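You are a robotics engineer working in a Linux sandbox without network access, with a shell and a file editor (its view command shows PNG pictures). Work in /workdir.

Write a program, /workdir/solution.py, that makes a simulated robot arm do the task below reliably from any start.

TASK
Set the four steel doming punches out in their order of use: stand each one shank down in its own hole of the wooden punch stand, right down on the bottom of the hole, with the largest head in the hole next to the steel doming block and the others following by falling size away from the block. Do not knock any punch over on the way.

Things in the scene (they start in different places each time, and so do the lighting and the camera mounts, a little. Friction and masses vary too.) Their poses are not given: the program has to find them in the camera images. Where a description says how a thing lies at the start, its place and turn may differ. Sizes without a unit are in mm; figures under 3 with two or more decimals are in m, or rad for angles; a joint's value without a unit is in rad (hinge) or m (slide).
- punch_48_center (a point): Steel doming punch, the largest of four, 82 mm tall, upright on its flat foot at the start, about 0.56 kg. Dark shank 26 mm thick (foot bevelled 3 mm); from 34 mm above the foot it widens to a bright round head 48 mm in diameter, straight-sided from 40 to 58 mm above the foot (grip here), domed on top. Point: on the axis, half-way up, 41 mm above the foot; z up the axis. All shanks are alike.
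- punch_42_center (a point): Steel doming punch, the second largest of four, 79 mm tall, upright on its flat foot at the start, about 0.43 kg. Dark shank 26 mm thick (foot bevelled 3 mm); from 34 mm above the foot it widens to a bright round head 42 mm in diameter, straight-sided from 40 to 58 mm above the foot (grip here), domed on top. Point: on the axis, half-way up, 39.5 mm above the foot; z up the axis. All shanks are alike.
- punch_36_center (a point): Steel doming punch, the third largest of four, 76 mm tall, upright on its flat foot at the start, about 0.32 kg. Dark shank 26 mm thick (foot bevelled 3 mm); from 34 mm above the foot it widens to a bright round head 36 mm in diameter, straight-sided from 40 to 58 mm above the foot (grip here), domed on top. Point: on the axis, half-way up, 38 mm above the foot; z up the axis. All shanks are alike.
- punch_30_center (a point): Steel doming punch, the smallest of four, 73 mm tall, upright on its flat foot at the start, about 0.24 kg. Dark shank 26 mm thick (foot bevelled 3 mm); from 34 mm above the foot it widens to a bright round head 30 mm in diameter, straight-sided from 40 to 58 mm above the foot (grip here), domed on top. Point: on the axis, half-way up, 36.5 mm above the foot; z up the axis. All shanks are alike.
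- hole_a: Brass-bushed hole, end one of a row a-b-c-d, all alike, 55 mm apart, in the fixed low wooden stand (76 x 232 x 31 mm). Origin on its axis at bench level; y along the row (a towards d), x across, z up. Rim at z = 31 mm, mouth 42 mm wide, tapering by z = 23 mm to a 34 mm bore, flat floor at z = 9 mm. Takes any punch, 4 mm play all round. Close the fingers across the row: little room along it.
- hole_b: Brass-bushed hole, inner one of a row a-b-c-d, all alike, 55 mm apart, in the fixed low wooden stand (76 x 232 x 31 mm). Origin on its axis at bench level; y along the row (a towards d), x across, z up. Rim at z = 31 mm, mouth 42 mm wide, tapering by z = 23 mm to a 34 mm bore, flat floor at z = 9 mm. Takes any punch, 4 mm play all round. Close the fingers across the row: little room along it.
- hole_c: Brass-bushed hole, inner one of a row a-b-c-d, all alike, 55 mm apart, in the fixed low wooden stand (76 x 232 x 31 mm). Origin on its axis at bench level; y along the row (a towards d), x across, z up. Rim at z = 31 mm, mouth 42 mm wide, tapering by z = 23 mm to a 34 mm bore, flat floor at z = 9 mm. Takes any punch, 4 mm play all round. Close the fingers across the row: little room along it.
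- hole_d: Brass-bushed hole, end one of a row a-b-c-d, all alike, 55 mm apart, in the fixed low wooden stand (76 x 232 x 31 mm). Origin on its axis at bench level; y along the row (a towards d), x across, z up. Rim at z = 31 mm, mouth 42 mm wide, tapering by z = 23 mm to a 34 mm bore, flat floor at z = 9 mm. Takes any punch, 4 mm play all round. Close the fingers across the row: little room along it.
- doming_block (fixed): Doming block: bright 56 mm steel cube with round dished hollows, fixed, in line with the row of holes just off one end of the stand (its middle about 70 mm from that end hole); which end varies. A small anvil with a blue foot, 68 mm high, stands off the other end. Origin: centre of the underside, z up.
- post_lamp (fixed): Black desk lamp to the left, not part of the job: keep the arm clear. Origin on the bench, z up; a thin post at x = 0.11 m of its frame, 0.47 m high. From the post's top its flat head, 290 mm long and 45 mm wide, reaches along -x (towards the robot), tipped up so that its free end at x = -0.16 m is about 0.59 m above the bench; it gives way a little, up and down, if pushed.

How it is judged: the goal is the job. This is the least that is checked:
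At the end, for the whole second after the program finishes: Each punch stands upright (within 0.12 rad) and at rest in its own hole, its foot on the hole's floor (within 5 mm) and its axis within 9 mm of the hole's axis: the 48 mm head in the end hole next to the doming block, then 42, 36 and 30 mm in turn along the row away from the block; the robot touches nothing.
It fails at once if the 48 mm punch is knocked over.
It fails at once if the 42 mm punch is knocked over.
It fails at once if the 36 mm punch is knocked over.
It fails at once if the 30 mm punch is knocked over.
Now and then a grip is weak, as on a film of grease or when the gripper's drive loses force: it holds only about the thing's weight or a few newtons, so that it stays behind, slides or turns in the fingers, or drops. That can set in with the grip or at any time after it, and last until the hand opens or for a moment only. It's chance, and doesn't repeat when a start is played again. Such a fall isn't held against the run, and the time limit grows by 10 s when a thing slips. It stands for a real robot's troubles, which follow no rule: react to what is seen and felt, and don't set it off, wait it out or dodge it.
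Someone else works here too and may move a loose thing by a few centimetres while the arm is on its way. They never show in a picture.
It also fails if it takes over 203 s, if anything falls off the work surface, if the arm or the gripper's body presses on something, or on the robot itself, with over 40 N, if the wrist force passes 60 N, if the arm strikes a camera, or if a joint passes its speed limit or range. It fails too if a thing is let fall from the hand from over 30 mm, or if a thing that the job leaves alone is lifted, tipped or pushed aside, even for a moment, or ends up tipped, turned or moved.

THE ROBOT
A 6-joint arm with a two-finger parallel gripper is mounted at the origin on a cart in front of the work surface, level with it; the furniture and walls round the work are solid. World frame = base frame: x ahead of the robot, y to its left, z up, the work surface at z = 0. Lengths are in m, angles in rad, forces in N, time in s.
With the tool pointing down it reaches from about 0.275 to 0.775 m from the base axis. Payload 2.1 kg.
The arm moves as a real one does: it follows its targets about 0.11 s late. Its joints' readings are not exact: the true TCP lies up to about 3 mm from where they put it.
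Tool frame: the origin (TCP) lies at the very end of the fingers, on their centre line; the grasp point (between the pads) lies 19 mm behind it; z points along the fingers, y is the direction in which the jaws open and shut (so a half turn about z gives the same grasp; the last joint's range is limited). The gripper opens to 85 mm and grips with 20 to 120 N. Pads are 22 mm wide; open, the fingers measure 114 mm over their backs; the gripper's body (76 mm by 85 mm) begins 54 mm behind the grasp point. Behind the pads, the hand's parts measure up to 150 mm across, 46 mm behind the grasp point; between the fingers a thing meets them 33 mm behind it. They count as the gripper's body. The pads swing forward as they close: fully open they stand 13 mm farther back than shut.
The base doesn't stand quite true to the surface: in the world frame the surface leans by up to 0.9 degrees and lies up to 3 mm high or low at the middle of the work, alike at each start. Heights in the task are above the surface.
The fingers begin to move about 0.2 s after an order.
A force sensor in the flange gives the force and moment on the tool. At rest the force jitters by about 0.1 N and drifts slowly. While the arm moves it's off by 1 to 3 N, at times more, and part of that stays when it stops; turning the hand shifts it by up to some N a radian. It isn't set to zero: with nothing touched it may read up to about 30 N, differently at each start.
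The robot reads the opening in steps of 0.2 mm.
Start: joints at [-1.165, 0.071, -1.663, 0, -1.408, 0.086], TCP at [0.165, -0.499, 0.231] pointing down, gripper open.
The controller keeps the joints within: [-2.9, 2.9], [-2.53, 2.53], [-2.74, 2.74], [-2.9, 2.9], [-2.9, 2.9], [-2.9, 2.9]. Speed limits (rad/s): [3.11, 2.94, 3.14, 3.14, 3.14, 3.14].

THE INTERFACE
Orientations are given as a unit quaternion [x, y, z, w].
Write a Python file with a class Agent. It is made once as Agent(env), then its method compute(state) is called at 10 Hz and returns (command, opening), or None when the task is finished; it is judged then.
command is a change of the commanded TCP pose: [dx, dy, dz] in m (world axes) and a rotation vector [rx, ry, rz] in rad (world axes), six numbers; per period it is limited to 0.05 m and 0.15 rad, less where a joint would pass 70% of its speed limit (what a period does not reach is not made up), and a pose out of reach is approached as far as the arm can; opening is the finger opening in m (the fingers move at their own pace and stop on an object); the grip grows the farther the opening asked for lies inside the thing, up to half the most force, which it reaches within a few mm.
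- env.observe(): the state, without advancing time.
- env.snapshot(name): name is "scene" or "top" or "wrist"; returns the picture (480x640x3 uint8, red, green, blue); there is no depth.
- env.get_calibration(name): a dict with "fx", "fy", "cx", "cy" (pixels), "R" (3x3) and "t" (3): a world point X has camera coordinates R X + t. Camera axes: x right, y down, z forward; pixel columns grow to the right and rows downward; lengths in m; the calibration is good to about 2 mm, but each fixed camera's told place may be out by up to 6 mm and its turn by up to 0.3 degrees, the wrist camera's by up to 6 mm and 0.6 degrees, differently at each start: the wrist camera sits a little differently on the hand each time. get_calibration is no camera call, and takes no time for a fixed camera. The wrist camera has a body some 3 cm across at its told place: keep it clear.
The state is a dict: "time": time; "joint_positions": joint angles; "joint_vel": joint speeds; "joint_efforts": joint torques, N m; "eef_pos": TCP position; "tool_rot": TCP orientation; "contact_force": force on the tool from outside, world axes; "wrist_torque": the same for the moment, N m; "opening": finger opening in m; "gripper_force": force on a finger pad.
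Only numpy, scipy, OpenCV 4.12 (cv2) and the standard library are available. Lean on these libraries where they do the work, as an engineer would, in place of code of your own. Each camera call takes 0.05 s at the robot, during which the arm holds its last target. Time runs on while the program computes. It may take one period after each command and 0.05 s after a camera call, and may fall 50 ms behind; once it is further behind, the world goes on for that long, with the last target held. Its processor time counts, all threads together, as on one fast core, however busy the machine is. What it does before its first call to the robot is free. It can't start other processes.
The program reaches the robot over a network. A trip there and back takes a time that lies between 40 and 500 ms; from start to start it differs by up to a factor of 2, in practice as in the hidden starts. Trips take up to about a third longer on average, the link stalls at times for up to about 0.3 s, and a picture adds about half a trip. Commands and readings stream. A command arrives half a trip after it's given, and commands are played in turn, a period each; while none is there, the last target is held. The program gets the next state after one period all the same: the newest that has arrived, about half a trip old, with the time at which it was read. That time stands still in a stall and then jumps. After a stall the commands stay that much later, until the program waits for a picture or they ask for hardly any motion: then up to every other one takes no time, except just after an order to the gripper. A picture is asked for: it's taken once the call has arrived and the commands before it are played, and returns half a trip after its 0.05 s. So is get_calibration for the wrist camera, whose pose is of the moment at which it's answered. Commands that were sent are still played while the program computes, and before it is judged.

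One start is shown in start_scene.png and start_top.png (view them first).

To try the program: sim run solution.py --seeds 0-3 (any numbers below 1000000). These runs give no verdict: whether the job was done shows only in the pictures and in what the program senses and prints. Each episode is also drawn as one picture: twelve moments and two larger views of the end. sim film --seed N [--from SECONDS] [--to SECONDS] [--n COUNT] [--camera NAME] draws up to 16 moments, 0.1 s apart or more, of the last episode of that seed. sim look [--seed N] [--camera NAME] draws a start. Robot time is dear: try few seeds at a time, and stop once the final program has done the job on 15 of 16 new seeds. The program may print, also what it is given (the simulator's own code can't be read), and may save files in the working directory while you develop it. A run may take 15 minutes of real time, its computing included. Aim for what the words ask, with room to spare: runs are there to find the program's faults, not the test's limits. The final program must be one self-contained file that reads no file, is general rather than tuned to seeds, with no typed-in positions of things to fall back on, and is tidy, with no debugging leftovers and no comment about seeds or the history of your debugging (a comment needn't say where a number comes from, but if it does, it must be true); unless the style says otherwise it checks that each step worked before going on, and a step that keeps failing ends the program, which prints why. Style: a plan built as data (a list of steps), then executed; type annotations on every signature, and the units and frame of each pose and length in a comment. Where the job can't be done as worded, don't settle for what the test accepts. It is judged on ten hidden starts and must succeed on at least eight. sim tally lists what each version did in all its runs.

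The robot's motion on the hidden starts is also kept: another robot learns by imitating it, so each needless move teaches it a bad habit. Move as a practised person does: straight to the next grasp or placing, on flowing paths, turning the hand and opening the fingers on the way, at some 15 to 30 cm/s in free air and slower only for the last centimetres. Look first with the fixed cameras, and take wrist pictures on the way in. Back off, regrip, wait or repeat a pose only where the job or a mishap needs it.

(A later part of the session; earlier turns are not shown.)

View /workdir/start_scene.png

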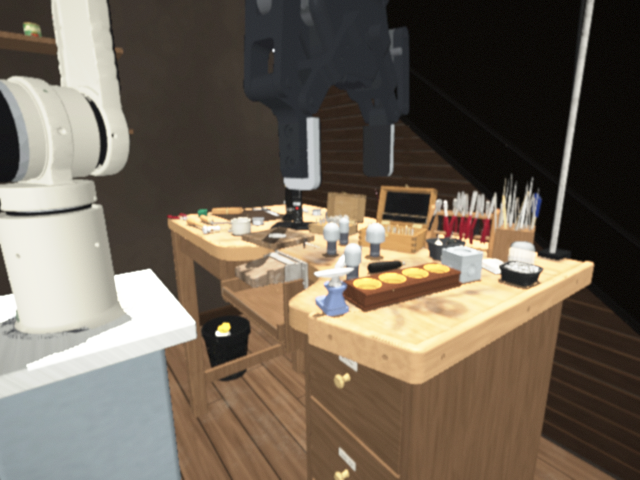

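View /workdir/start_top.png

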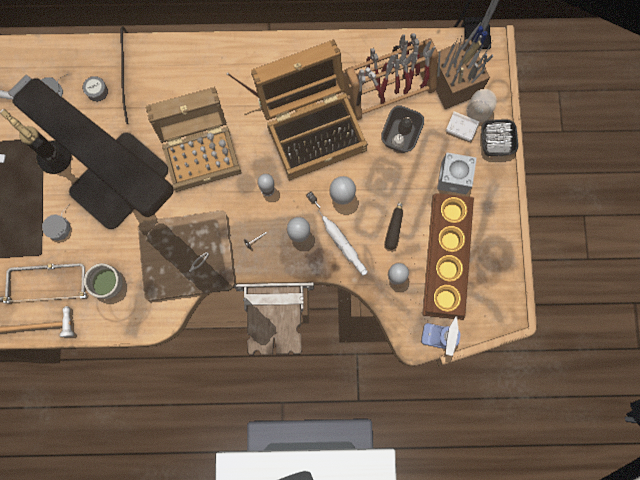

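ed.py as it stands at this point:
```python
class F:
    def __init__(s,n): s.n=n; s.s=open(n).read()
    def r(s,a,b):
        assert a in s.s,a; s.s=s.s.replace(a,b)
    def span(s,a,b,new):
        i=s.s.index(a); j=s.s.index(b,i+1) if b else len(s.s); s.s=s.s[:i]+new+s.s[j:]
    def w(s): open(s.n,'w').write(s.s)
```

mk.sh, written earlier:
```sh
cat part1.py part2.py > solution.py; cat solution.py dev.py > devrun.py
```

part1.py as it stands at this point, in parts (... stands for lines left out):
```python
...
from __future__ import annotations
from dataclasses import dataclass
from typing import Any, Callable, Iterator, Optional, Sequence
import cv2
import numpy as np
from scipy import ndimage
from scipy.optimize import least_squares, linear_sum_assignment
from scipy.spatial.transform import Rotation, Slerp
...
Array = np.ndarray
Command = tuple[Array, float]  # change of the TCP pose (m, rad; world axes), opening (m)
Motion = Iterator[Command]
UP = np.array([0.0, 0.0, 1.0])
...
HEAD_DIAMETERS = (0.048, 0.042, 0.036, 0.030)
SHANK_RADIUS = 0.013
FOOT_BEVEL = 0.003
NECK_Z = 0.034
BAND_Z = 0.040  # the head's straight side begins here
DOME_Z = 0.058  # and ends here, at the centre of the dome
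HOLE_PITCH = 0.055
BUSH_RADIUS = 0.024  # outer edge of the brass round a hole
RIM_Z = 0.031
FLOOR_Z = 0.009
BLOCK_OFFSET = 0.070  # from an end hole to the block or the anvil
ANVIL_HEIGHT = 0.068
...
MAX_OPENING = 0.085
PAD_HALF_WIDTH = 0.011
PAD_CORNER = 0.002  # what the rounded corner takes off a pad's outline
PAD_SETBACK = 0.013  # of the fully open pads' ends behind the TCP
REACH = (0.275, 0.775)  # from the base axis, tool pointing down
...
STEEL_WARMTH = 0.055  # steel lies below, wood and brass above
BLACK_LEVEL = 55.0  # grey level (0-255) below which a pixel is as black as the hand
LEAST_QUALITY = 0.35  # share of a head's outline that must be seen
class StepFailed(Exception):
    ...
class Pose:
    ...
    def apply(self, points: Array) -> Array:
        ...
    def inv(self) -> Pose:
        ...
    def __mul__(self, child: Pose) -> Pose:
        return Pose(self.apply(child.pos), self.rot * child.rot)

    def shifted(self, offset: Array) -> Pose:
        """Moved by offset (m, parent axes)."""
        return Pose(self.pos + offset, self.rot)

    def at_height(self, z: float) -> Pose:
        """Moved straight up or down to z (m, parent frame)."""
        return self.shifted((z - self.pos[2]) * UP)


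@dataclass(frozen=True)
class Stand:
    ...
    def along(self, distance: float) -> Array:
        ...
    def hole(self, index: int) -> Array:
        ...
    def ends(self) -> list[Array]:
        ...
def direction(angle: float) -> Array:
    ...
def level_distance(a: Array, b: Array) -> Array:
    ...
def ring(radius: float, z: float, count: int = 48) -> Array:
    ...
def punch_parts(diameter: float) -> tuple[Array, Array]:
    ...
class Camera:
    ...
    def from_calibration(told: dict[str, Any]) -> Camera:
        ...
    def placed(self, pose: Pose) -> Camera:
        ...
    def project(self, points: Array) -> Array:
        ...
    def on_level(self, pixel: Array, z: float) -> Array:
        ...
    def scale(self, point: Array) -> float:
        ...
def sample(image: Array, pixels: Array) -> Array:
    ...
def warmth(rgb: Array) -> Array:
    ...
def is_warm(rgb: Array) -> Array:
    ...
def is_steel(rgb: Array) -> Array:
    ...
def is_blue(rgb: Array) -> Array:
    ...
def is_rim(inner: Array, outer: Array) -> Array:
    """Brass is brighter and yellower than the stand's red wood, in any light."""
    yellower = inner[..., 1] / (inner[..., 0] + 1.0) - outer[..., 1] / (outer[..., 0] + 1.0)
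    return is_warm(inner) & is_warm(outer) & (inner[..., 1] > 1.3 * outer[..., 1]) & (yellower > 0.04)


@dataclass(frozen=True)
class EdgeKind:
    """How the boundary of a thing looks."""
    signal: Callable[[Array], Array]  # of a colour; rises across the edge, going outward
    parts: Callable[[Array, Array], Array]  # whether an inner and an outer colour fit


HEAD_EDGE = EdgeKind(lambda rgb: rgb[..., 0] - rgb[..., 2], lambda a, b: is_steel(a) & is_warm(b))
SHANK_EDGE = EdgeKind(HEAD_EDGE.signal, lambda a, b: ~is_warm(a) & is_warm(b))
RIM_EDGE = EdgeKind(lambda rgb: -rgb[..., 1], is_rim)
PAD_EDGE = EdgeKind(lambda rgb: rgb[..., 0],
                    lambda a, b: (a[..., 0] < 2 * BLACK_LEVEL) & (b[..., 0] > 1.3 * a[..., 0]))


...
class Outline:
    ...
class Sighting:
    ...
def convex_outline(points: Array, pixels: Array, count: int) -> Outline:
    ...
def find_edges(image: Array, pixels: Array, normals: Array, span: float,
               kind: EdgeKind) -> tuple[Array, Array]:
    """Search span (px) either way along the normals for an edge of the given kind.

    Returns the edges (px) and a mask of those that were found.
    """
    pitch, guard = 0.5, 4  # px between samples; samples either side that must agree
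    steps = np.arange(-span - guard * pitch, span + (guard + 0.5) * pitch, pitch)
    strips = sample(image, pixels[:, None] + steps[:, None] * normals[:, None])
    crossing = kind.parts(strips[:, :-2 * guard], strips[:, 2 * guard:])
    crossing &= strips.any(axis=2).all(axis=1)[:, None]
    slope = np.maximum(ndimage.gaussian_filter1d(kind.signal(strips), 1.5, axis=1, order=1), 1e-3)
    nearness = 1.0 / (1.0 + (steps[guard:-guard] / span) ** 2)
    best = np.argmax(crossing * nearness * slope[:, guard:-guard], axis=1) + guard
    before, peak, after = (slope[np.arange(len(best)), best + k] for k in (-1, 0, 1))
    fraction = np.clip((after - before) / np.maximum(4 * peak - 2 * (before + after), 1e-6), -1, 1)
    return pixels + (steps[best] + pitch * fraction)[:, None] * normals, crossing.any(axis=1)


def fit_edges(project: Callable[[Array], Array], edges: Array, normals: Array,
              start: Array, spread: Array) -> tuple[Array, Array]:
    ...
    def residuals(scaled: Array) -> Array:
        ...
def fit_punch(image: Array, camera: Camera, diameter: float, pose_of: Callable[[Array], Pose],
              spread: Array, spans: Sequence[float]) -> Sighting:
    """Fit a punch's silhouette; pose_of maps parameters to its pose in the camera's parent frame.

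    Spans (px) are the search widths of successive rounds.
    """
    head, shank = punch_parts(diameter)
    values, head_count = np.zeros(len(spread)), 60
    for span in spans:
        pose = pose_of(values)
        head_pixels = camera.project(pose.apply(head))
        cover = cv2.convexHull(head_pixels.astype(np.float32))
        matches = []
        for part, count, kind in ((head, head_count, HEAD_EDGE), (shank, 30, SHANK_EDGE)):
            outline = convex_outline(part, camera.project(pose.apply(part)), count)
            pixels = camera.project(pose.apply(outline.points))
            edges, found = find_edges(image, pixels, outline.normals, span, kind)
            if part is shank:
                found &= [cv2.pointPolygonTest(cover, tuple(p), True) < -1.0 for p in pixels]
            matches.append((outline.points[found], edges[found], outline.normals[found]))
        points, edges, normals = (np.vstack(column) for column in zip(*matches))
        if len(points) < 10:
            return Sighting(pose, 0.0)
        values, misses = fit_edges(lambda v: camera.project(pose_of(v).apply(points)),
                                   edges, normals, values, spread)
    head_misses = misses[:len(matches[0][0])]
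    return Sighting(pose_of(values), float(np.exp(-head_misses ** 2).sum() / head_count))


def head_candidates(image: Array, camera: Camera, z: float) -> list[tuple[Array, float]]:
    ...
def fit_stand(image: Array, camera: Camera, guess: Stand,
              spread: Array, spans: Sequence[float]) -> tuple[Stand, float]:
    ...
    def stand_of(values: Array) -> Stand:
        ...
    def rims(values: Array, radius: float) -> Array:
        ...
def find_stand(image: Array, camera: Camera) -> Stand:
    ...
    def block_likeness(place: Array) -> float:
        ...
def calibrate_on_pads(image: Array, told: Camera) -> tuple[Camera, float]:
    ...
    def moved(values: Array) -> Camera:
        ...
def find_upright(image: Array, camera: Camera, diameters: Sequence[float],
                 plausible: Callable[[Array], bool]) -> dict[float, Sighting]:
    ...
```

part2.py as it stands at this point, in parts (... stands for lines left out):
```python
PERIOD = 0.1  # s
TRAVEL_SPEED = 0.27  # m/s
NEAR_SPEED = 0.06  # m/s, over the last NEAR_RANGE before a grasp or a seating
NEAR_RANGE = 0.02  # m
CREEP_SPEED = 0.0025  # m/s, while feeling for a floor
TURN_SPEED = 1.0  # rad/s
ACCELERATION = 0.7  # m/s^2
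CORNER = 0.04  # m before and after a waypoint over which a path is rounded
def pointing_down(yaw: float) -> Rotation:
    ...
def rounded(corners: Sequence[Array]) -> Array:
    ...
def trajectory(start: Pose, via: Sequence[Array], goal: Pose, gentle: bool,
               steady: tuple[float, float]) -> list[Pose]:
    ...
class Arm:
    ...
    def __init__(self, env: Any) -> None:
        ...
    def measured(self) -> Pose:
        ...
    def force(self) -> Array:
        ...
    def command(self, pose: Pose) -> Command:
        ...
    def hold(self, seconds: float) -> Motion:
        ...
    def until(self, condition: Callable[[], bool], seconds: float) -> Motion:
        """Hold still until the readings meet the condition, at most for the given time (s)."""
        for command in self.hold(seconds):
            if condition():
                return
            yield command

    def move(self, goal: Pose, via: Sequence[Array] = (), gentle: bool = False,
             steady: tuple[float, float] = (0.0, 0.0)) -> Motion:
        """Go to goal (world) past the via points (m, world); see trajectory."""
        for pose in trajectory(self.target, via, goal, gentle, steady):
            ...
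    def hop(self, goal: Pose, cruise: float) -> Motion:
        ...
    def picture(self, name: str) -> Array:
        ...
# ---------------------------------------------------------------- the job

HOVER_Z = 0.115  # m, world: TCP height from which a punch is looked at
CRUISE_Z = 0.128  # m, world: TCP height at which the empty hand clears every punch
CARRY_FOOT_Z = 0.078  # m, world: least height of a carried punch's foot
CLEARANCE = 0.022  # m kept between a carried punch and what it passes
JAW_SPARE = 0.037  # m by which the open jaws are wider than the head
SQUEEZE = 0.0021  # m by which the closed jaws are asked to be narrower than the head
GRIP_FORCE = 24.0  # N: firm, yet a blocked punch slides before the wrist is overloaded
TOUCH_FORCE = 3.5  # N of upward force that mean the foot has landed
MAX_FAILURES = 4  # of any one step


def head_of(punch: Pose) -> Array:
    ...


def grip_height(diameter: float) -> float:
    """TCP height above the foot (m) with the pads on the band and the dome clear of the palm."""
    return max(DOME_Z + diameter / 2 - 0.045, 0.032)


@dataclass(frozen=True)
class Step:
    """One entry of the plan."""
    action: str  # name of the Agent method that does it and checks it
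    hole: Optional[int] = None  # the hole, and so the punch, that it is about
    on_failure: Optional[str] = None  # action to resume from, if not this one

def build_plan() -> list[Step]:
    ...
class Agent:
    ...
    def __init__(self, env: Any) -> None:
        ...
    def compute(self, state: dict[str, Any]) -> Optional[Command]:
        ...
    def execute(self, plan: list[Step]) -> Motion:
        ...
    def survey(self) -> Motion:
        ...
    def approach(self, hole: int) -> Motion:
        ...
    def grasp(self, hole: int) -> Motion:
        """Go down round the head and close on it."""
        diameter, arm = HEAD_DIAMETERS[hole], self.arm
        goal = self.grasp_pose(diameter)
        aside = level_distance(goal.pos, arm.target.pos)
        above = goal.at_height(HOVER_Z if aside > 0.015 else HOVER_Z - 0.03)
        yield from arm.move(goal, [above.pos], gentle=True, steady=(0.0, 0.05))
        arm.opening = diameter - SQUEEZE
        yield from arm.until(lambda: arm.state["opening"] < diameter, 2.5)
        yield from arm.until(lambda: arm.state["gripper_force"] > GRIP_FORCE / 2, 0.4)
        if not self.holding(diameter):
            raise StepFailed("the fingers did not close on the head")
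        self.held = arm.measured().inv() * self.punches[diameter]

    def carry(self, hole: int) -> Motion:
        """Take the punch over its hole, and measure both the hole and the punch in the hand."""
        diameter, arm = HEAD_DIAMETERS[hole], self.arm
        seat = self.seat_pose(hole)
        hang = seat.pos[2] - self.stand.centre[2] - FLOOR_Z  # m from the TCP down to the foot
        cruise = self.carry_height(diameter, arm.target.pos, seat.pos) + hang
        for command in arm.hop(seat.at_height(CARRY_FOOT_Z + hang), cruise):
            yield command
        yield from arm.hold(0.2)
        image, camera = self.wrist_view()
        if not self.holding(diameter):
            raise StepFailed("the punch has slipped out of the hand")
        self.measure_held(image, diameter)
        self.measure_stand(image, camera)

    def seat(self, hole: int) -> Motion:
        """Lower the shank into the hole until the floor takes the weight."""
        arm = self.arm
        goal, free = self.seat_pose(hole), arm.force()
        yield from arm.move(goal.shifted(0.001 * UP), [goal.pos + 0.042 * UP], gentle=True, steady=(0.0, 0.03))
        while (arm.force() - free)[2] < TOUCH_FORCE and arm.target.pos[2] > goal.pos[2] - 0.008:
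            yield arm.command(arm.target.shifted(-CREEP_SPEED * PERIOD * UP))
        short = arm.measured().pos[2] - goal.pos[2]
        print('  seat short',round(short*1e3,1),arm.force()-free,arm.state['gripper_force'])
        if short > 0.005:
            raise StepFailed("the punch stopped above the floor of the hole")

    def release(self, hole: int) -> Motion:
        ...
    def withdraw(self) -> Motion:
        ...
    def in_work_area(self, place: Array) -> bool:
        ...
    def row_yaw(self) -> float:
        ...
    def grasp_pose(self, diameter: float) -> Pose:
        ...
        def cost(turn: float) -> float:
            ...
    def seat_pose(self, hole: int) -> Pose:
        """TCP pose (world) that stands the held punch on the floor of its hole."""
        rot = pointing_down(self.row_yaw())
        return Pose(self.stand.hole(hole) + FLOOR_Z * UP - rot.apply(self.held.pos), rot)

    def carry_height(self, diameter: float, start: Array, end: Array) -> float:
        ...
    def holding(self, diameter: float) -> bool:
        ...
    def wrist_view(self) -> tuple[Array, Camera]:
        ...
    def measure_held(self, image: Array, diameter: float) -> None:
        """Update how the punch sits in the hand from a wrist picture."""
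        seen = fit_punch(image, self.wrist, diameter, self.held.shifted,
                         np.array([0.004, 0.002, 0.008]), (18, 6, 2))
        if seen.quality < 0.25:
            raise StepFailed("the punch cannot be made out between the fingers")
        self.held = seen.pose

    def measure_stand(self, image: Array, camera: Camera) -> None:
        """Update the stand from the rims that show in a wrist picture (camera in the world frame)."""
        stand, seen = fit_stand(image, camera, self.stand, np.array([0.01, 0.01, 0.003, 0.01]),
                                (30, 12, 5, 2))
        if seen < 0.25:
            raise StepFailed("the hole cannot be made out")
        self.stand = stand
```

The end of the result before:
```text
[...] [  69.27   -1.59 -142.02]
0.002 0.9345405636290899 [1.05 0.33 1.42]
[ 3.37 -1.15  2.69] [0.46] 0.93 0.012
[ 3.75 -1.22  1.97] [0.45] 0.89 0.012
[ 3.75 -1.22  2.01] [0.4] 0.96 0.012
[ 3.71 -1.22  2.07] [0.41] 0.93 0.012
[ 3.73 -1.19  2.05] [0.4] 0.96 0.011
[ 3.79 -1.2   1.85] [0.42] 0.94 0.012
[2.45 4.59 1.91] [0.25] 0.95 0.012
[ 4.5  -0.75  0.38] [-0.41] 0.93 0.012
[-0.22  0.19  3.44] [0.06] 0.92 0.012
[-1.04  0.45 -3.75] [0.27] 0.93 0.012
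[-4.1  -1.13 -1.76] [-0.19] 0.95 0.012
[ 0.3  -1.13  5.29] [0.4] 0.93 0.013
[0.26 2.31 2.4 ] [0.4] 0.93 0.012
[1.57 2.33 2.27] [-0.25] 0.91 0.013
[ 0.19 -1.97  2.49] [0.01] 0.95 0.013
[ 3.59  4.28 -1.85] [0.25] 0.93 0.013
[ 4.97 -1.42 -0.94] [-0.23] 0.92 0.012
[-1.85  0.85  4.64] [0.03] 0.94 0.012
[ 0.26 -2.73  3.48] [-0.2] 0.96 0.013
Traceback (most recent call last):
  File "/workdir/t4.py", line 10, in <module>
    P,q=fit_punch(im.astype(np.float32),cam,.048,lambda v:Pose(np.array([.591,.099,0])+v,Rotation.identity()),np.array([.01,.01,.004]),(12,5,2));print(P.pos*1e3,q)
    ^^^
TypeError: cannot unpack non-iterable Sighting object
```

```bash
cd /workdir; time sim run devrun.py --seeds 0-3
```

```text
seed 0: ran (56.31 s, 0.67 s of it while the program computed)
  peaks (forces smoothed over 0.04 s; joint_speed as a share of its limit): {'wrist_N': 18.54, 'joint_speed': 0.31}
  printed:
    id 207240
      up 48:[595.7  96.5   0. ] 0.98 42:[585.9   7.9   0. ] 0.99 36:[492.5  -4.3   0. ] 0.92 30:[ 421.5 -204.9    0. ] 0.72
      up 48:[588.3  94.7   0.2] 0.97
    12.8 s: carry failed: the punch has slipped out of the hand
      up 42:[579.    6.6   0.5] 0.90 48:[587.4  94.3   0.7] 0.95
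      held [-0.4 -0.  37.5] [ 0.2  0.1 37.5] stand [ 501.8 -310.8    4.9] 3.066 q0.96
      seat short -2.0 [-0.5  0.2  4.8] 28.973503758408015
      up 42:[578.5   7.    0.8] 0.95
      held [-0.3 -0.2 34.4] [ 0.5  0.1 34.2] stand [ 502.1 -311.     5.9] 3.068 q0.96
      seat short -2.8 [-0.4 -0.3  6.8] 31.711726719222497
      up 36:[485.4  -5.2   2.7] 0.59
    47.7 s: carry failed: the punch cannot be made out between the fingers
      up 
    50.5 s: approach failed: the punch is not where it was
      up 
    51.9 s: approach failed: the punch is not where it was
      up 
    53.2 s: approach failed: the punch is not where it was
      up 
    54.6 s: approach failed: the punch is not where it was
    Giving up: approach keeps failing.
seed 1: ran (40.4 s, 0.37 s of it while the program computed)
  peaks (forces smoothed over 0.04 s; joint_speed as a share of its limit): {'wrist_N': 17.4, 'joint_speed': 0.26}
  printed:
    id 272767
      up 36:[ 634.8 -185.7    0. ] 0.80 30:[588.5  75.6   0. ] 0.75 48:[507.9  -4.    0. ] 0.96 42:[ 433.  -149.4    0. ] 0.96
      up 30:[590.2  67.8  -0.2] 0.78 48:[508.9 -12.3   1.8] 0.92
      held [-0.4 -0.2 37.6] [ 0.2  0.1 37.6] stand [ 501.7 -273.     5.8] -3.129 q0.97
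      seat short -3.3 [ 0.5 -0.2  3.9] 33.697814835759345
      up 42:[ 432.5 -156.8    1.6] 0.93
      held [-0.3 -0.5 34.6] [ 1.4 -0.  33.1] stand [ 501.6 -272.8    5.5] -3.130 q0.97
      seat short -2.6 [-0.5  1.1  7.1] 36.49126106291078
      up 36:[ 635.6 -194.2    0.8] 0.84
    33.0 s: carry failed: the punch cannot be made out between the fingers
      up 
    35.3 s: approach failed: the punch is not where it was
      up 
    36.6 s: approach failed: the punch is not where it was
      up 
    37.8 s: approach failed: the punch is not where it was
      up 
    38.9 s: approach failed: the punch is not where it was
    Giving up: approach keeps failing.
seed 2: ran (47.82 s, 0.75 s of it while the program computed)
  peaks (forces smoothed over 0.04 s; joint_speed as a share of its limit): {'wrist_N': 12.91, 'joint_speed': 0.2}; upsets: ['punch_48 was moved 19 mm at 4.1 s']
  printed:
    id 164463
      up 36:[ 599.5 -195.     0. ] 0.81 48:[589.6 100.9  -0. ] 0.98 30:[ 564.1 -134.3    0. ] 0.74 42:[489.3  -7.7   0. ] 0.95
      up 48:[589.4 113.7  -0.9] 0.86
      held [-0.3 -0.  37.5] [ 0.5 -0.  36.5] stand [ 488.8 -302.6    4.8] 2.968 q0.98
      seat short -2.2 [-0.7  0.6  4.7] 32.27647235034965
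      up 30:[ 556.3 -138.2   -0.3] 0.75 42:[480.3 -10.7   2. ] 0.63
    22.4 s: carry failed: the punch has slipped out of the hand
      up 30:[ 556.6 -138.4   -0.5] 0.73 42:[479.4 -11.3   2.3] 0.67
      held [-0.4 -0.1 34.5] [-0.2 -0.1 35.1] stand [ 489.  -302.1    5.5] 2.967 q0.98
      seat short -2.5 [-0.3  0.3  3.8] 31.433466867993047
      up 36:[ 589.7 -196.6    0.7] 0.73
    40.9 s: carry failed: the punch cannot be made out between the fingers
      up 
    43.1 s: approach failed: the punch is not where it was
      up 
    44.1 s: approach failed: the punch is not where it was
      up 
    45.3 s: approach failed: the punch is not where it was
      up 
    46.3 s: approach failed: the punch is not where it was
    Giving up: approach keeps failing.
seed 3: ran (52.04 s, 1.07 s of it while the program computed)
  peaks (forces smoothed over 0.04 s; joint_speed as a share of its limit): {'wrist_N': 16.34, 'joint_speed': 0.19}; upsets: ['punch_48 was moved 25 mm at 2.8 s']
  printed:
    id 254152
      up 48:[ 579.3 -132.3    0. ] 0.92 30:[552.8  60.8   0. ] 0.68 42:[500.   15.4   0. ] 0.71 36:[ 447.9 -177.8    0. ] 0.75
      up 48:[ 562.1 -106.9    1.4] 0.69
    9.2 s: carry failed: the punch has slipped out of the hand
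      up 48:[ 561.6 -106.6    0.4] 0.84
    16.0 s: carry failed: the punch has slipped out of the hand
      up 48:[ 561.5 -106.4    0.3] 0.83
      held [-0.3 -0.3 37.5] [ 0.8 -0.  36.3] stand [ 479.6 -304.5    4.6] 3.071 q0.98
      seat short -2.0 [-0.2  0.1  5.3] 28.16165470389933
      up 30:[549.7  64.5   0.5] 0.73 42:[497.   18.9   1.9] 0.79
      held [-0.4 -0.2 34.5] [ 0.2 -0.  35.1] stand [ 479.5 -304.4    4.8] 3.072 q0.98
      seat short -1.9 [-1.1  1.1  9.8] 35.793307655258104
      up 36:[ 443.1 -173.     1. ] 0.82
    44.6 s: carry failed: the punch cannot be made out between the fingers
      up 36:[ 451.2 -303.6   10.4] 0.50
    46.6 s: approach failed: the punch has moved and is partly hidden
      up 
    48.4 s: approach failed: the punch is not where it was
      up 
    49.5 s: approach failed: the punch is not where it was
      up 
    50.5 s: approach failed: the punch is not where it was
    Giving up: approach keeps failing.
seed 0 drawn, picture: /workdir/pics/film_8_0.png
seed 1 drawn, picture: /workdir/pics/film_8_1.png
seed 2 drawn, picture: /workdir/pics/film_8_2.png
seed 3 drawn, picture: /workdir/pics/film_8_3.png
4 run

real	1m3.159s
user	0m0.022s
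sys	0m0.004s
```

```bash
cd /workdir; cat > lg.py <<'E'
import pickle,sys,numpy as np
np.set_printoptions(precision=1,suppress=True,linewidth=200)
log,pics,cal=pickle.load(open(f'd/r{sys.argv[1]}.pkl','rb'))
for s,p,o in log[::int(sys.argv[4]) if len(sys.argv)>4 else 1]:
  if float(sys.argv[2])<s['time']<float(sys.argv[3]): print('%.2f'%s['time'],p*1e3,s['eef_pos']*1e3,s['contact_force'],round(o*1e3,1),round(s['opening']*1e3,1),round(s['gripper_force'],1))
E
python lg.py 254152 5 9.3; python lg.py 207240 8 11.5 2; python -c "
import pickle,cv2,numpy as np
L=[]
for i,ts in ((207240,(12.8,47.7,40)),(272767,(33,)),(164463,(40.9,22.4)),(254152,(44.6,9.2,46.6))):
  log,pics,cal=pickle.load(open(f'd/r{i}.pkl','rb'))
  for t in ts: L.append(min(pics,key=lambda p:abs(p[2]['time']-t))[1][:,:,::-1])
cv2.imwrite('m1.png',np.vstack([np.hstack(L[i:i+3]) for i in (0,3,6)]))"
```

View /workdir/m1.png

```text
5.02 [ 562.1 -106.9   76.2] [ 576.1 -127.8  114.4] [ 1.5 -0.5 -0.2] 85.0 85.1 0.0
5.13 [ 562.1 -106.9   63.6] [ 571.1 -120.1  114.5] [ 1.3 -0.2 -0. ] 85.0 85.1 0.0
5.22 [ 562.1 -106.9   56. ] [ 568.1 -115.   113.5] [ 0.4  0.1 -0.3] 85.0 85.1 0.0
5.32 [ 562.1 -106.9   50.2] [ 566.6 -112.5  112.1] [ 1.1 -0.5  1.4] 85.0 85.1 0.0
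5.42 [ 562.1 -106.9   44.5] [ 565.5 -110.7  106.4] [0.7 0.4 1.2] 85.0 85.1 0.0
5.52 [ 562.1 -106.9   40. ] [ 563.7 -108.6   96.4] [0.7 0.7 0.3] 85.0 85.1 0.0
5.62 [ 562.1 -106.9   38.4] [ 562.6 -107.3   82.1] [1.1 0.2 0.1] 85.0 85.1 0.0
5.69 [ 562.1 -106.9   38.4] [ 561.9 -107.1   71.2] [0.7 0.5 0.4] 45.9 85.1 0.0
5.79 [ 562.1 -106.9   38.4] [ 561.5 -107.    60.1] [ 1.   0.3 -0.2] 45.9 85.1 0.0
5.89 [ 562.1 -106.9   38.4] [ 561.8 -107.    53.4] [0.3 1.2 0.3] 45.9 85.1 0.0
5.97 [ 562.1 -106.9   38.4] [ 562.2 -107.1   49.6] [1.  0.7 0.8] 45.9 85.1 0.0
6.07 [ 562.1 -106.9   38.4] [ 562.3 -107.1   44.5] [0.7 0.  0.7] 45.9 85.1 0.0
6.23 [ 562.1 -106.9   38.4] [ 562.  -107.1   39.1] [ 0.3 -0.2  0.8] 45.9 85.1 0.0
6.33 [ 562.1 -106.9   38.4] [ 562.1 -107.1   38.8] [ 0.9 -0.   0.7] 45.9 85.1 0.0
6.42 [ 562.1 -106.9   38.4] [ 562.2 -107.1   38.8] [0.8 0.1 0.9] 45.9 76.1 0.0
6.53 [ 562.1 -106.9   38.4] [ 562.2 -107.1   38.8] [0.7 0.3 1. ] 45.9 62.3 0.0
6.60 [ 562.1 -106.9   38.4] [ 562.2 -107.    38.8] [0.7 0.4 1.2] 45.9 51.2 0.0
6.71 [ 562.1 -106.9   40.1] [ 562.5 -107.2   39.1] [-0.7  0.6  9.3] 45.9 46.5 31.3
6.81 [ 562.1 -106.9   46.9] [ 562.5 -107.2   39.1] [1.5 0.7 2.9] 45.9 46.5 30.7
6.93 [ 562.1 -106.9   60.4] [ 562.4 -107.2   39. ] [0.8 0.7 2.5] 45.9 46.5 27.1
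7.02 [ 562.1 -106.9   78.2] [ 562.4 -107.2   39. ] [0.5 0.6 2.4] 45.9 46.5 27.1
7.12 [ 562.2 -109.7   94.6] [ 562.4 -107.2   39. ] [0.6 0.6 2.4] 45.9 46.5 27.1
7.22 [ 562.3 -117.6  106.6] [ 562.4 -107.2   39. ] [0.7 0.7 2.4] 45.9 46.5 27.1
7.32 [ 562.6 -130.3  113.4] [ 562.  -107.1   39.3] [ 0.9  0.  -2.2] 45.9 46.5 27.0
7.43 [ 563.  -147.4  115.7] [ 560.5 -107.    44.7] [ 1.  -0.2 -2.5] 45.9 46.3 22.3
7.53 [ 563.5 -169.8  115.7] [ 561.1 -107.    57.5] [ 2.   0.3 -1.3] 45.9 46.1 10.5
7.63 [ 564.1 -195.8  115.7] [ 562.3 -107.2   75.3] [ 1.1  0.7 -0.4] 45.9 45.9 0.0
7.72 [ 564.6 -222.3  115.7] [ 563.  -108.7   89.9] [0.5 0.1 0. ] 45.9 45.9 0.0
7.80 [ 565.2 -248.9  115.7] [ 563.4 -113.3  101.7] [ 0.7 -0.6  0.5] 45.9 45.9 0.0
7.93 [ 565.8 -274.   115.7] [ 563.5 -128.3  112.9] [0.3 1.5 1.3] 45.9 45.9 0.0
8.01 [ 566.2 -294.3  115.7] [ 563.6 -140.4  115.8] [1.  0.7 0.9] 45.9 45.9 0.0
8.09 [ 566.5 -307.8  115.7] [ 563.7 -157.   116.5] [0.9 1.  0.3] 45.9 45.9 0.0
8.19 [ 566.7 -314.6  115.7] [ 564.  -180.6  116.3] [ 0.3 -0.4 -0.1] 45.9 45.9 0.0
8.29 [ 566.7 -316.3  115.7] [ 564.4 -206.7  116.1] [0.4 0.8 1. ] 45.9 45.9 0.0
8.40 [ 566.7 -316.3  115.7] [ 564.8 -235.6  116. ] [ 0.4 -1.1  0.8] 45.9 45.9 0.0
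8.50 [ 566.7 -316.3  115.7] [ 565.2 -261.5  115.9] [1.  0.2 0.3] 45.9 45.9 0.0
8.60 [ 566.7 -314.6  115.6] [ 565.4 -284.5  115.6] [1.  0.2 0.4] 85.0 45.9 0.0
8.25 [588.3  94.7  37.2] [588.6  94.7  53.4] [-1.4  3.5 -6.9] 45.9 85.1 0.0
8.39 [588.3  94.7  37.2] [588.2  94.6  44.4] [-1.7  4.2 -7. ] 45.9 85.1 0.0
8.64 [588.3  94.7  37.2] [588.2  94.5  37.5] [-1.6  4.  -7.4] 45.9 85.1 0.0
8.86 [588.3  94.7  37.2] [588.3  94.6  37.5] [-1.3  4.1 -7.5] 45.9 64.6 0.0
9.06 [588.3  94.7  38.9] [588.6  94.5  37.8] [-3.4  4.3 -0.7] 45.9 46.5 29.8
9.25 [588.3  94.7  58.8] [588.5  94.5  37.7] [-1.5  4.1 -6. ] 45.9 46.5 28.1
9.33 [588.3  94.6 101.9] [588.5  94.5  37.7] [-1.3  4.3 -6. ] 45.9 46.5 28.1
9.68 [588.4  76.5 134.2] [588.6  94.5  37.7] [-1.2  4.1 -6.1] 45.9 46.5 28.1
9.78 [588.6  31.1 138.5] [588.5  94.5  37.7] [-1.5  3.9 -5.8] 45.9 46.5 28.1
9.97 [588.9 -21.5 138.5] [586.8  94.   42.6] [-1.9  4.4 -9.8] 45.9 46.3 24.0
10.25 [589.3 -74.  138.5] [588.8  94.6  84.2] [-2.2  4.4 -8.2] 45.9 45.9 0.0
10.32 [ 589.6 -126.5  138.5] [588.2  94.2  98. ] [-1.1  4.9 -7.9] 45.9 45.9 0.0
10.67 [ 589.9 -179.   138.5] [590.3  51.5 140.7] [-0.7  4.4 -5.8] 45.9 45.9 0.0
10.90 [ 590.2 -231.5  138.5] [590.1  -9.1 140.8] [-1.1  3.7 -8. ] 45.9 45.9 0.0
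11.00 [ 590.5 -282.5  138.5] [589.8 -35.5 141. ] [-2.3  3.9 -8.4] 45.9 45.9 0.0
11.18 [ 590.7 -315.1  132.5] [590.2 -81.5 141.1] [-3.9  4.  -7.6] 45.9 45.9 0.0
```

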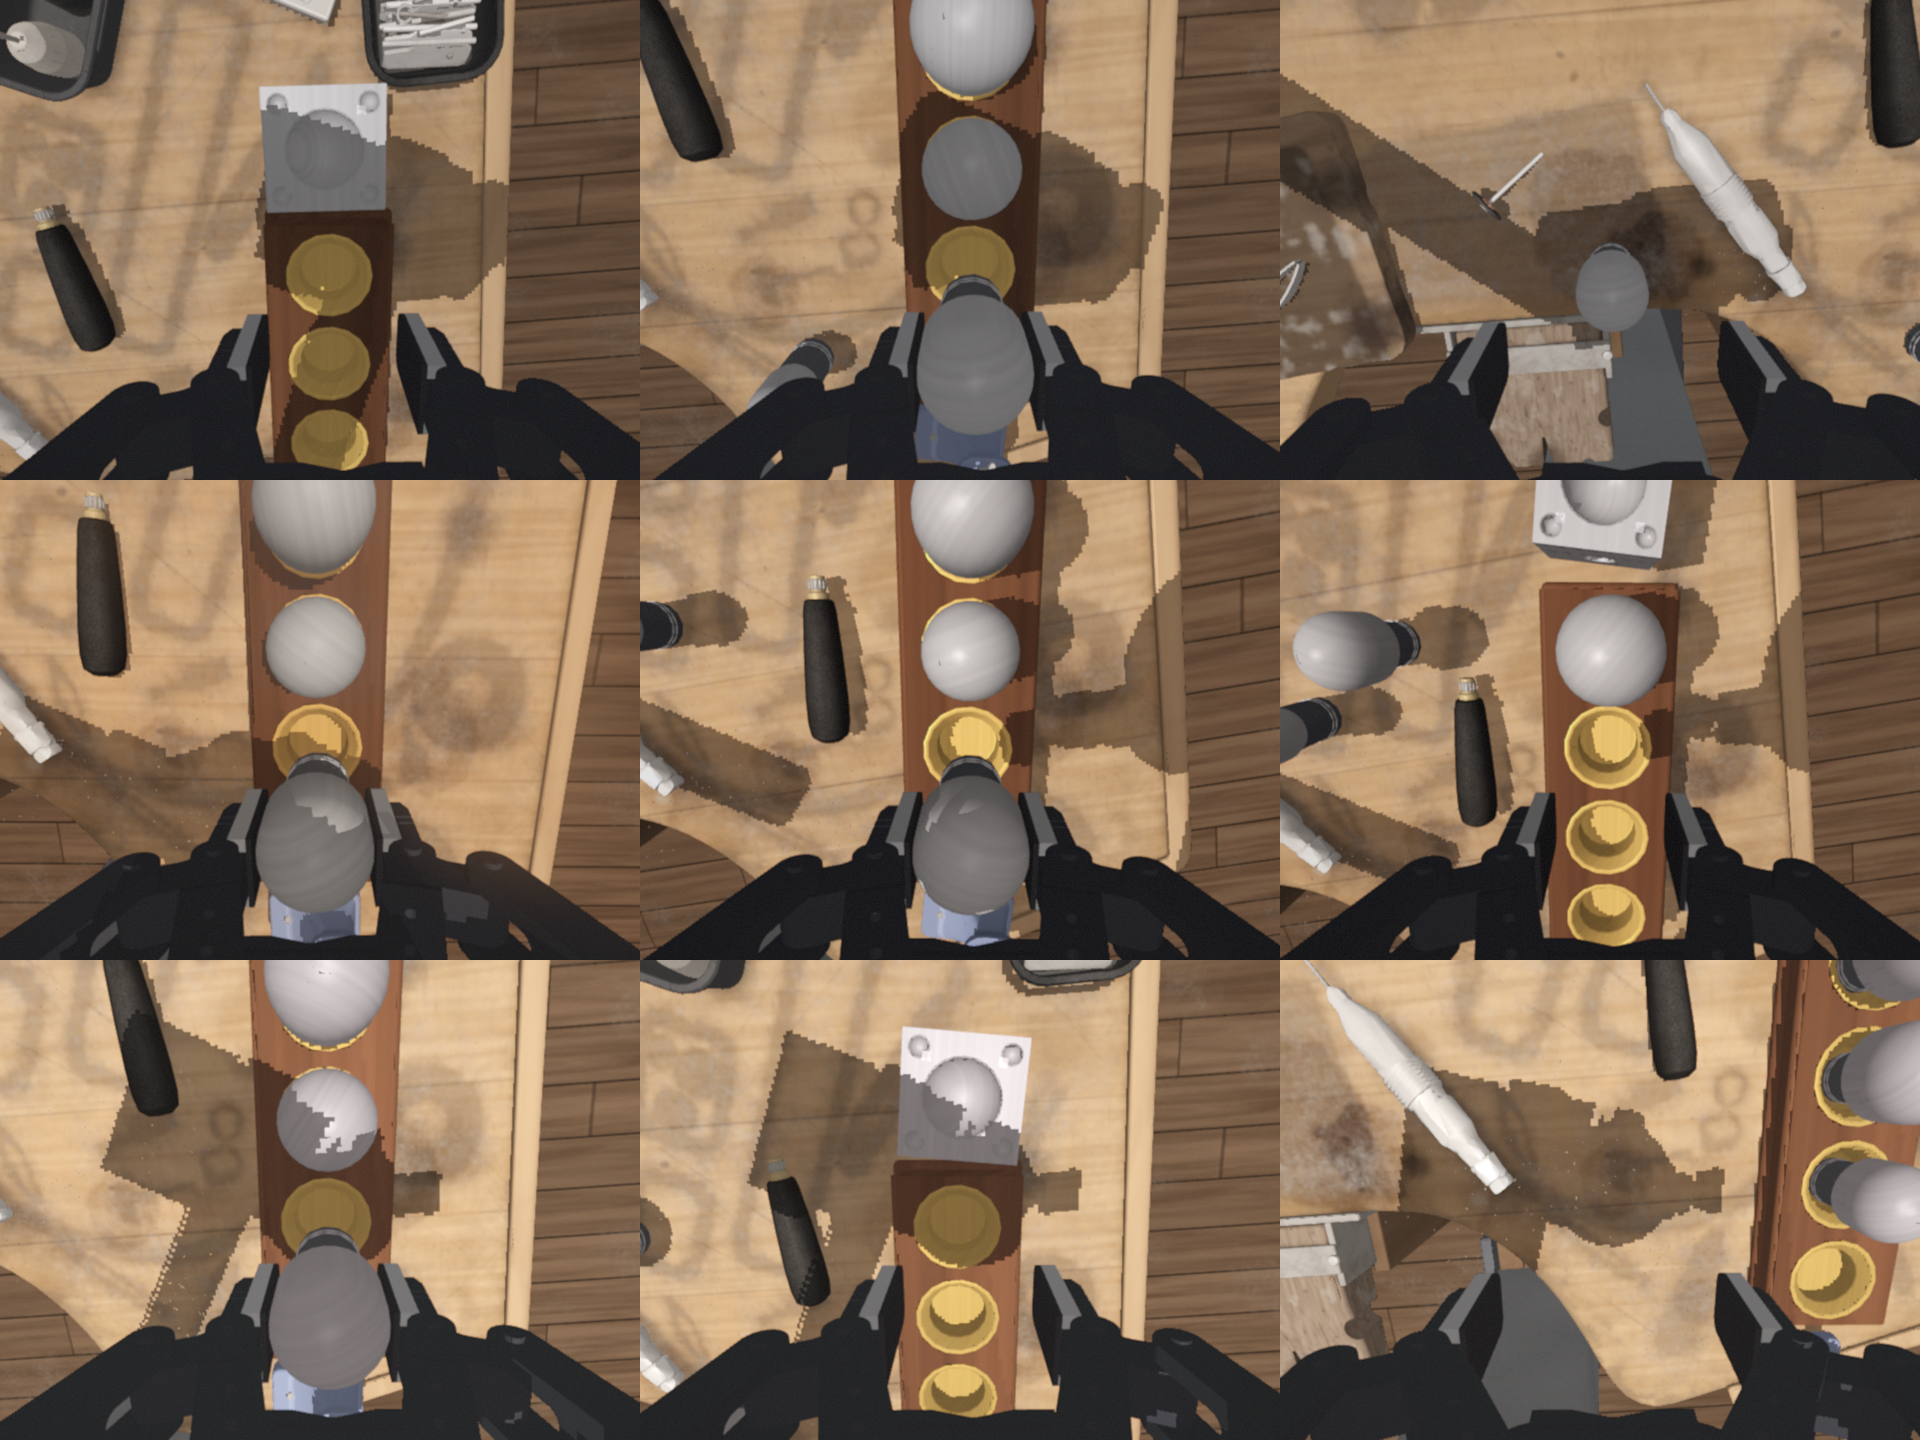

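```bash
cd /workdir; python - <<'E'
from ed import F
f=F('part1.py')
f.r("# of a colour; rises across the edge, going outward","# the channels of a colour that change across it")
f.span("HEAD_EDGE =","@dataclass",'''HEAD_EDGE = EdgeKind(lambda rgb: rgb[..., :1] - rgb[..., 2:], lambda a, b: is_steel(a) & is_warm(b))
HELD_EDGE = EdgeKind(lambda rgb: rgb, lambda a, b: is_steel(a) & ~is_blue(a) & (
    is_warm(b) | is_blue(b) | (b[..., 1] < 0.7 * a[..., 1])))
SHANK_EDGE = EdgeKind(HEAD_EDGE.signal, lambda a, b: ~is_warm(a) & is_warm(b))
RIM_EDGE = EdgeKind(lambda rgb: rgb[..., 1:2], is_rim)
PAD_EDGE = EdgeKind(lambda rgb: rgb[..., :1],
                    lambda a, b: (a[..., 0] < 2 * BLACK_LEVEL) & (b[..., 0] > 1.3 * a[..., 0]))


''')
f.r("np.maximum(ndimage.gaussian_filter1d(kind.signal(strips), 1.5, axis=1, order=1), 1e-3)","np.linalg.norm(ndimage.gaussian_filter1d(kind.signal(strips), 1.5, axis=1, order=1), axis=2)")
f.r("spread: Array, spans: Sequence[float]) -> Sighting:","spread: Array, spans: Sequence[float], head_edge: EdgeKind = HEAD_EDGE) -> Sighting:")
f.r("(head, head_count, HEAD_EDGE)","(head, head_count, head_edge)")
f.r('''    def at_height''','''    def turned(self, turn: Array, pivot: Array) -> Pose:
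        """Turned by a rotation vector (rad) about a point (m), both in the parent frame."""
        rot = Rotation.from_rotvec(turn)
        return Pose(pivot + rot.apply(self.pos - pivot), rot * self.rot)

    def at_height''')
f.w()
f=F('part2.py')
f.span("        seen = fit_punch(image, self.wrist","    def measure_stand",'''        held, spans = self.held, (18, 6, 2)
        spread = np.array([0.004, 0.002, 0.008, 0.2])  # m along the tool axes, rad about tool y
        slid = fit_punch(image, self.wrist, diameter, held.shifted, spread[:3], spans, HELD_EDGE)
        swung = fit_punch(image, self.wrist, diameter,
                          lambda v: held.turned(np.array([0.0, v[3], 0.0]), head_of(held)).shifted(v[:3]),
                          spread, spans, HELD_EDGE)
        seen = swung if (swung.pose.rot * held.rot.inv()).magnitude() > 0.08 else slid
        print('  q %.2f %.2f swing %.3f'%(slid.quality,swung.quality,(swung.pose.rot * held.rot.inv()).as_rotvec()[1]),end='')
        if seen.quality > LEAST_QUALITY:
            self.held = seen.pose

''')
f.r('''        rot = pointing_down(self.row_yaw())
        return Pose(self.stand.hole(hole) + FLOOR_Z * UP''','''        righting = Rotation.align_vectors([-UP], [self.held.rot.apply(UP)])[0]
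        rot = pointing_down(self.row_yaw()) * righting
        return Pose(self.stand.hole(hole) + (FLOOR_Z - 0.002) * UP''')
f.r("arm.opening = diameter - SQUEEZE","arm.opening = diameter - 0.005")
f.r('''            yield command
        yield from arm.hold(0.2)''','''            yield command
            if not self.holding(diameter):
                yield from arm.hold(0.5)
                self.wrist_view(); arm.picture('scene')
                raise StepFailed("the punch has slipped out of the hand")
        yield from arm.hold(0.2)''')
f.r('''        yield from arm.move(goal.shifted(0.001 * UP), [goal.pos + 0.042 * UP], gentle=True, steady=(0.0, 0.03))
''','''        for command in arm.move(goal, [goal.pos + 0.042 * UP], gentle=True, steady=(0.0, 0.03)):
            yield command
            if arm.target.pos[2] < goal.pos[2] + 0.03:
                arm.opening = diameter - SQUEEZE
''')
f.r("SQUEEZE = 0.0021","SQUEEZE = 0.0017")
f.w()
E
sh mk.sh; sim run devrun.py --seeds 4-11 | grep -v drawn; python lg.py 254152 13.7 15; python lg.py 164463 20 21
```

```text
seed 4: stopped at 11.48 s: the program stopped with an error, or used up its computing time (11.48 s, 0.35 s of it while the program computed)
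  peaks (forces smoothed over 0.04 s; joint_speed as a share of its limit): {'wrist_N': 14.81, 'joint_speed': 0.2}
  printed:
    Traceback (most recent call last):
      File "/workdir/devrun.py", line 821, in compute
        r=super().compute(st); return r
      File "/workdir/devrun.py", line 606, in compute
        return next(self.commands, None)
      File "/workdir/devrun.py", line 615, in execute
        yield from action() if step.hole is None else action(step.hole)
      File "/workdir/devrun.py", line 695, in seat
        arm.opening = diameter - SQUEEZE
                      ^^^^^^^^
    NameError: name 'diameter' is not defined
    id 247054
      up 36:[ 619.3 -178.6    0. ] 0.81 42:[576.7  90.3  -0. ] 0.96 48:[526.5  25.3  -0. ] 0.97 30:[ 429.3 -176.8    0. ] 0.80
      up 42:[580.4  89.1  -0.2] 0.91 48:[529.8  23.2   1.5] 0.96
      q 0.91 0.90 swing 0.005  held [-0.3 -0.3 37.6] [-0.3 -0.  37.9] stand [ 522.6 -292.8    3.2] 2.961 q0.96
seed 5: stopped at 10.17 s: the program stopped with an error, or used up its computing time (10.17 s, 0.28 s of it while the program computed)
  peaks (forces smoothed over 0.04 s; joint_speed as a share of its limit): {'wrist_N': 17.04, 'joint_speed': 0.19}
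  printed:
    Traceback (most recent call last):
      File "/workdir/devrun.py", line 821, in compute
        r=super().compute(st); return r
      File "/workdir/devrun.py", line 606, in compute
        return next(self.commands, None)
      File "/workdir/devrun.py", line 615, in execute
        yield from action() if step.hole is None else action(step.hole)
      File "/workdir/devrun.py", line 695, in seat
        arm.opening = diameter - SQUEEZE
                      ^^^^^^^^
    NameError: name 'diameter' is not defined
    id 250341
      up 36:[602.9  47.7   0. ] 0.84 42:[ 552.  -123.2   -0. ] 0.95 30:[499.5  30.3   0. ] 0.76 48:[ 402. -164.   -0.] 0.96
      up 48:[ 399.7 -164.2    2.1] 0.72
      q 0.65 0.64 swing 0.009  held [-0.7 -0.4 37.9] [ 0.2 -0.1 36.6] stand [ 515.2 -278.6    2.4] 6.149 q0.97
seed 6: stopped at 10.84 s: the program stopped with an error, or used up its computing time (10.84 s, 0.29 s of it while the program computed)
  peaks (forces smoothed over 0.04 s; joint_speed as a share of its limit): {'wrist_N': 12.71, 'joint_speed': 0.2}
  printed:
    Traceback (most recent call last):
      File "/workdir/devrun.py", line 821, in compute
        r=super().compute(st); return r
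      File "/workdir/devrun.py", line 606, in compute
        return next(self.commands, None)
      File "/workdir/devrun.py", line 615, in execute
        yield from action() if step.hole is None else action(step.hole)
      File "/workdir/devrun.py", line 695, in seat
        arm.opening = diameter - SQUEEZE
                      ^^^^^^^^
    NameError: name 'diameter' is not defined
    id 527552
      up 36:[ 640.9 -115.4    0. ] 0.82 48:[591.2  85.6  -0. ] 0.99 42:[521.6  17.4   0. ] 0.99 30:[ 466.5 -173.2    0. ] 0.77
      up 48:[587.7  85.2   0.3] 0.93
      q 0.69 0.70 swing -0.024  held [-0.6 -0.3 37.8] [ 0.1 -0.  37.4] stand [ 502.  -299.     2.9] 6.168 q0.95
seed 7: stopped at 10.54 s: the program stopped with an error, or used up its computing time (10.54 s, 0.33 s of it while the program computed)
  peaks (forces smoothed over 0.04 s; joint_speed as a share of its limit): {'wrist_N': 12.43, 'joint_speed': 0.17}
  printed:
    Traceback (most recent call last):
      File "/workdir/devrun.py", line 821, in compute
        r=super().compute(st); return r
      File "/workdir/devrun.py", line 606, in compute
        return next(self.commands, None)
      File "/workdir/devrun.py", line 615, in execute
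        yield from action() if step.hole is None else action(step.hole)
      File "/workdir/devrun.py", line 695, in seat
        arm.opening = diameter - SQUEEZE
                      ^^^^^^^^
    NameError: name 'diameter' is not defined
    id 478293
      up 30:[ 645.3 -170.1    0. ] 0.74 48:[ 565.4 -129.7    0. ] 0.94 36:[525.3  39.7   0. ] 0.86 42:[492.4 -29.    0. ] 0.84
      up 30:[ 640.  -171.6    0.3] 0.87 48:[ 559.2 -131.1    0.8] 0.95
      q 0.88 0.89 swing -0.023  held [-0.6 -0.4 37.8] [ 0.3 -0.2 36.8] stand [ 506.1 -275.8    3.5] 2.997 q0.97
seed 8: stopped at 10.39 s: the program stopped with an error, or used up its computing time (10.39 s, 0.25 s of it while the program computed)
  peaks (forces smoothed over 0.04 s; joint_speed as a share of its limit): {'wrist_N': 15.47, 'joint_speed': 0.19}; upsets: ['punch_48 was moved 16 mm at 3.7 s']
  printed:
    Traceback (most recent call last):
      File "/workdir/devrun.py", line 821, in compute
        r=super().compute(st); return r
      File "/workdir/devrun.py", line 606, in compute
        return next(self.commands, None)
      File "/workdir/devrun.py", line 615, in execute
        yield from action() if step.hole is None else action(step.hole)
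      File "/workdir/devrun.py", line 695, in seat
        arm.opening = diameter - SQUEEZE
                      ^^^^^^^^
    NameError: name 'diameter' is not defined
    id 104606
      up 42:[602.3  38.5   0. ] 0.94 30:[ 576.7 -125.7    0. ] 0.75 36:[529.7  22.1   0. ] 0.86 48:[ 412.3 -154.4    0. ] 0.93
      up 48:[ 418.4 -138.9    2.2] 0.67
      q 0.69 0.67 swing -0.025  held [-0.5 -0.3 37.7] [ 0.5 -0.2 37. ] stand [ 491.6 -270.1    3. ] 6.263 q0.97
seed 9: stopped at 10.03 s: the program stopped with an error, or used up its computing time (10.03 s, 0.41 s of it while the program computed)
  peaks (forces smoothed over 0.04 s; joint_speed as a share of its limit): {'wrist_N': 10.89, 'joint_speed': 0.17}; upsets: ['punch_48 was moved 22 mm at 3.4 s']
  printed:
    Traceback (most recent call last):
      File "/workdir/devrun.py", line 821, in compute
        r=super().compute(st); return r
      File "/workdir/devrun.py", line 606, in compute
        return next(self.commands, None)
      File "/workdir/devrun.py", line 615, in execute
        yield from action() if step.hole is None else action(step.hole)
      File "/workdir/devrun.py", line 695, in seat
        arm.opening = diameter - SQUEEZE
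                      ^^^^^^^^
    NameError: name 'diameter' is not defined
    id 204858
      up 30:[ 643.5 -155.5    0. ] 0.76 36:[605.7  27.3   0. ] 0.83 48:[ 564.3 -163.1   -0. ] 0.98 42:[511.3  14.9   0. ] 0.99
      up 30:[ 633.9 -158.2    0.3] 0.99 48:[ 534.7 -177.4    2.2] 0.89
      q 0.62 0.60 swing -0.008  held [-0.1 -0.3 37.3] [-0.4 -0.  37.4] stand [ 519.5 -302.2    3.3] 6.257 q0.96
seed 10: stopped at 11.05 s: the program stopped with an error, or used up its computing time (11.05 s, 0.37 s of it while the program computed)
  peaks (forces smoothed over 0.04 s; joint_speed as a share of its limit): {'wrist_N': 15.62, 'joint_speed': 0.21}
  printed:
    Traceback (most recent call last):
      File "/workdir/devrun.py", line 821, in compute
        r=super().compute(st); return r
      File "/workdir/devrun.py", line 606, in compute
        return next(self.commands, None)
      File "/workdir/devrun.py", line 615, in execute
        yield from action() if step.hole is None else action(step.hole)
      File "/workdir/devrun.py", line 695, in seat
        arm.opening = diameter - SQUEEZE
                      ^^^^^^^^
    NameError: name 'diameter' is not defined
    id 381033
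      up 36:[581.7  63.3   0. ] 0.84 30:[ 559.2 -186.2    0. ] 0.74 48:[487.3  -4.5   0. ] 0.94 42:[ 438.2 -159.1    0. ] 0.97
      up 36:[579.4  60.6   0.1] 0.79 48:[484.3  -7.8   1.9] 0.77 42:[ 433.7 -164.4    0.1] 0.38
      q 0.89 0.89 swing -0.022  held [-0.7 -0.3 37.9] [-0.  -0.  37.8] stand [ 523.3 -305.8    3.6] 2.975 q0.96
seed 11: stopped at 10.97 s: the program stopped with an error, or used up its computing time (10.97 s, 0.35 s of it while the program computed)
  peaks (forces smoothed over 0.04 s; joint_speed as a share of its limit): {'wrist_N': 14.2, 'joint_speed': 0.2}
  printed:
    Traceback (most recent call last):
      File "/workdir/devrun.py", line 821, in compute
        r=super().compute(st); return r
      File "/workdir/devrun.py", line 606, in compute
        return next(self.commands, None)
      File "/workdir/devrun.py", line 615, in execute
        yield from action() if step.hole is None else action(step.hole)
      File "/workdir/devrun.py", line 695, in seat
        arm.opening = diameter - SQUEEZE
                      ^^^^^^^^
    NameError: name 'diameter' is not defined
    id 380063
      up 36:[ 590.4 -110.4    0. ] 0.82 42:[570.9  92.6   0. ] 0.96 48:[521.9  -5.2   0. ] 0.98 30:[ 410.6 -188.6    0. ] 0.78
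      up 36:[ 596.5 -112.     0.9] 0.74 42:[575.6  91.9   0.3] 0.78 48:[526.7  -6.3   1.9] 0.96
      q 0.87 0.86 swing -0.023  held [-0.7 -0.4 37.9] [-0.2 -0.1 38.3] stand [ 513.4 -274.4    4.5] -3.130 q0.97
8 run
13.79 [ 561.7 -109.3   93.8] [ 561.8 -106.9   37.9] [0.4 0.8 1.8] 45.9 46.5 27.7
13.93 [ 561.9 -116.8  105.8] [ 561.9 -106.9   37.9] [0.5 0.8 1.5] 45.9 46.5 27.7
14.09 [ 562.2 -129.7  113.2] [ 560.4 -106.7   40.2] [ 0.2 -0.1 -2.9] 45.9 46.5 26.6
14.18 [ 562.6 -147.2  115.5] [ 560.5 -106.7   46. ] [ 0.5  0.1 -1.4] 45.9 46.3 21.1
14.29 [ 563.1 -169.8  115.5] [ 560.8 -106.7   59.4] [ 1.5  1.3 -1.5] 45.9 46.1 8.6
14.39 [ 563.8 -195.8  115.5] [ 561.9 -107.    77.3] [0.5 0.1 0.3] 45.9 45.9 0.0
14.49 [ 564.4 -222.4  115.5] [ 562.8 -109.6   94.2] [ 1.   1.4 -0.2] 45.9 45.9 0.0
14.59 [ 565.  -248.9  115.5] [ 563.1 -117.2  106.3] [0.6 0.9 0.4] 45.9 45.9 0.0
14.69 [ 565.6 -274.   115.5] [ 563.1 -130.3  113.4] [ 0.3  1.3 -0.1] 45.9 45.9 0.0
14.74 [ 566.1 -294.3  115.5] [ 563.3 -138.4  115.4] [-0.1  1.5  0.8] 45.9 45.9 0.0
14.88 [ 566.4 -307.8  115.5] [ 563.2 -162.7  116.1] [0.2 1.1 0.5] 45.9 45.9 0.0
14.93 [ 566.6 -314.5  115.5] [ 563.5 -176.4  116. ] [-0.1  0.7  0.5] 45.9 45.9 0.0
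14.93 [ 566.6 -316.2  115.5] [ 563.5 -176.4  116. ] [-0.1  0.7  0.5] 45.9 45.9 0.0
20.05 [481.9 -23.8 105.6] [480.6 -11.   36.5] [-0.2  0.  -3.9] 39.9 40.6 31.0
20.21 [483.9 -39.8 111.7] [479.2 -11.1  37.6] [ 0.   0.6 -9.6] 39.9 40.4 30.2
20.30 [486.5 -61.4 112.6] [478.4 -11.1  43.5] [-0.3  0.1 -9. ] 39.9 40.4 26.3
20.40 [489.5 -86.6 112.6] [479.3 -11.1  57.3] [ 0.5  0.3 -8.1] 39.9 40.2 13.9
20.47 [ 492.7 -112.5  112.6] [480.1 -11.2  69.1] [-0.2  0.6 -6.7] 39.9 40.0 0.0
20.57 [ 495.8 -138.5  112.6] [481.1 -13.3  87.3] [-0.7  0.4 -7.4] 39.9 40.0 0.0
20.65 [ 499.  -164.5  112.6] [482.3 -18.8 100. ] [-0.4  2.1 -6. ] 39.9 40.0 0.0
20.81 [ 502.1 -190.4  112.6] [485.3 -41.9 112.4] [-0.9  0.8 -6.3] 39.9 40.0 0.0
20.92 [ 505.3 -216.4  112.6] [487.9 -65.4 114.1] [ 0.   1.  -5.7] 39.9 40.0 0.0
```

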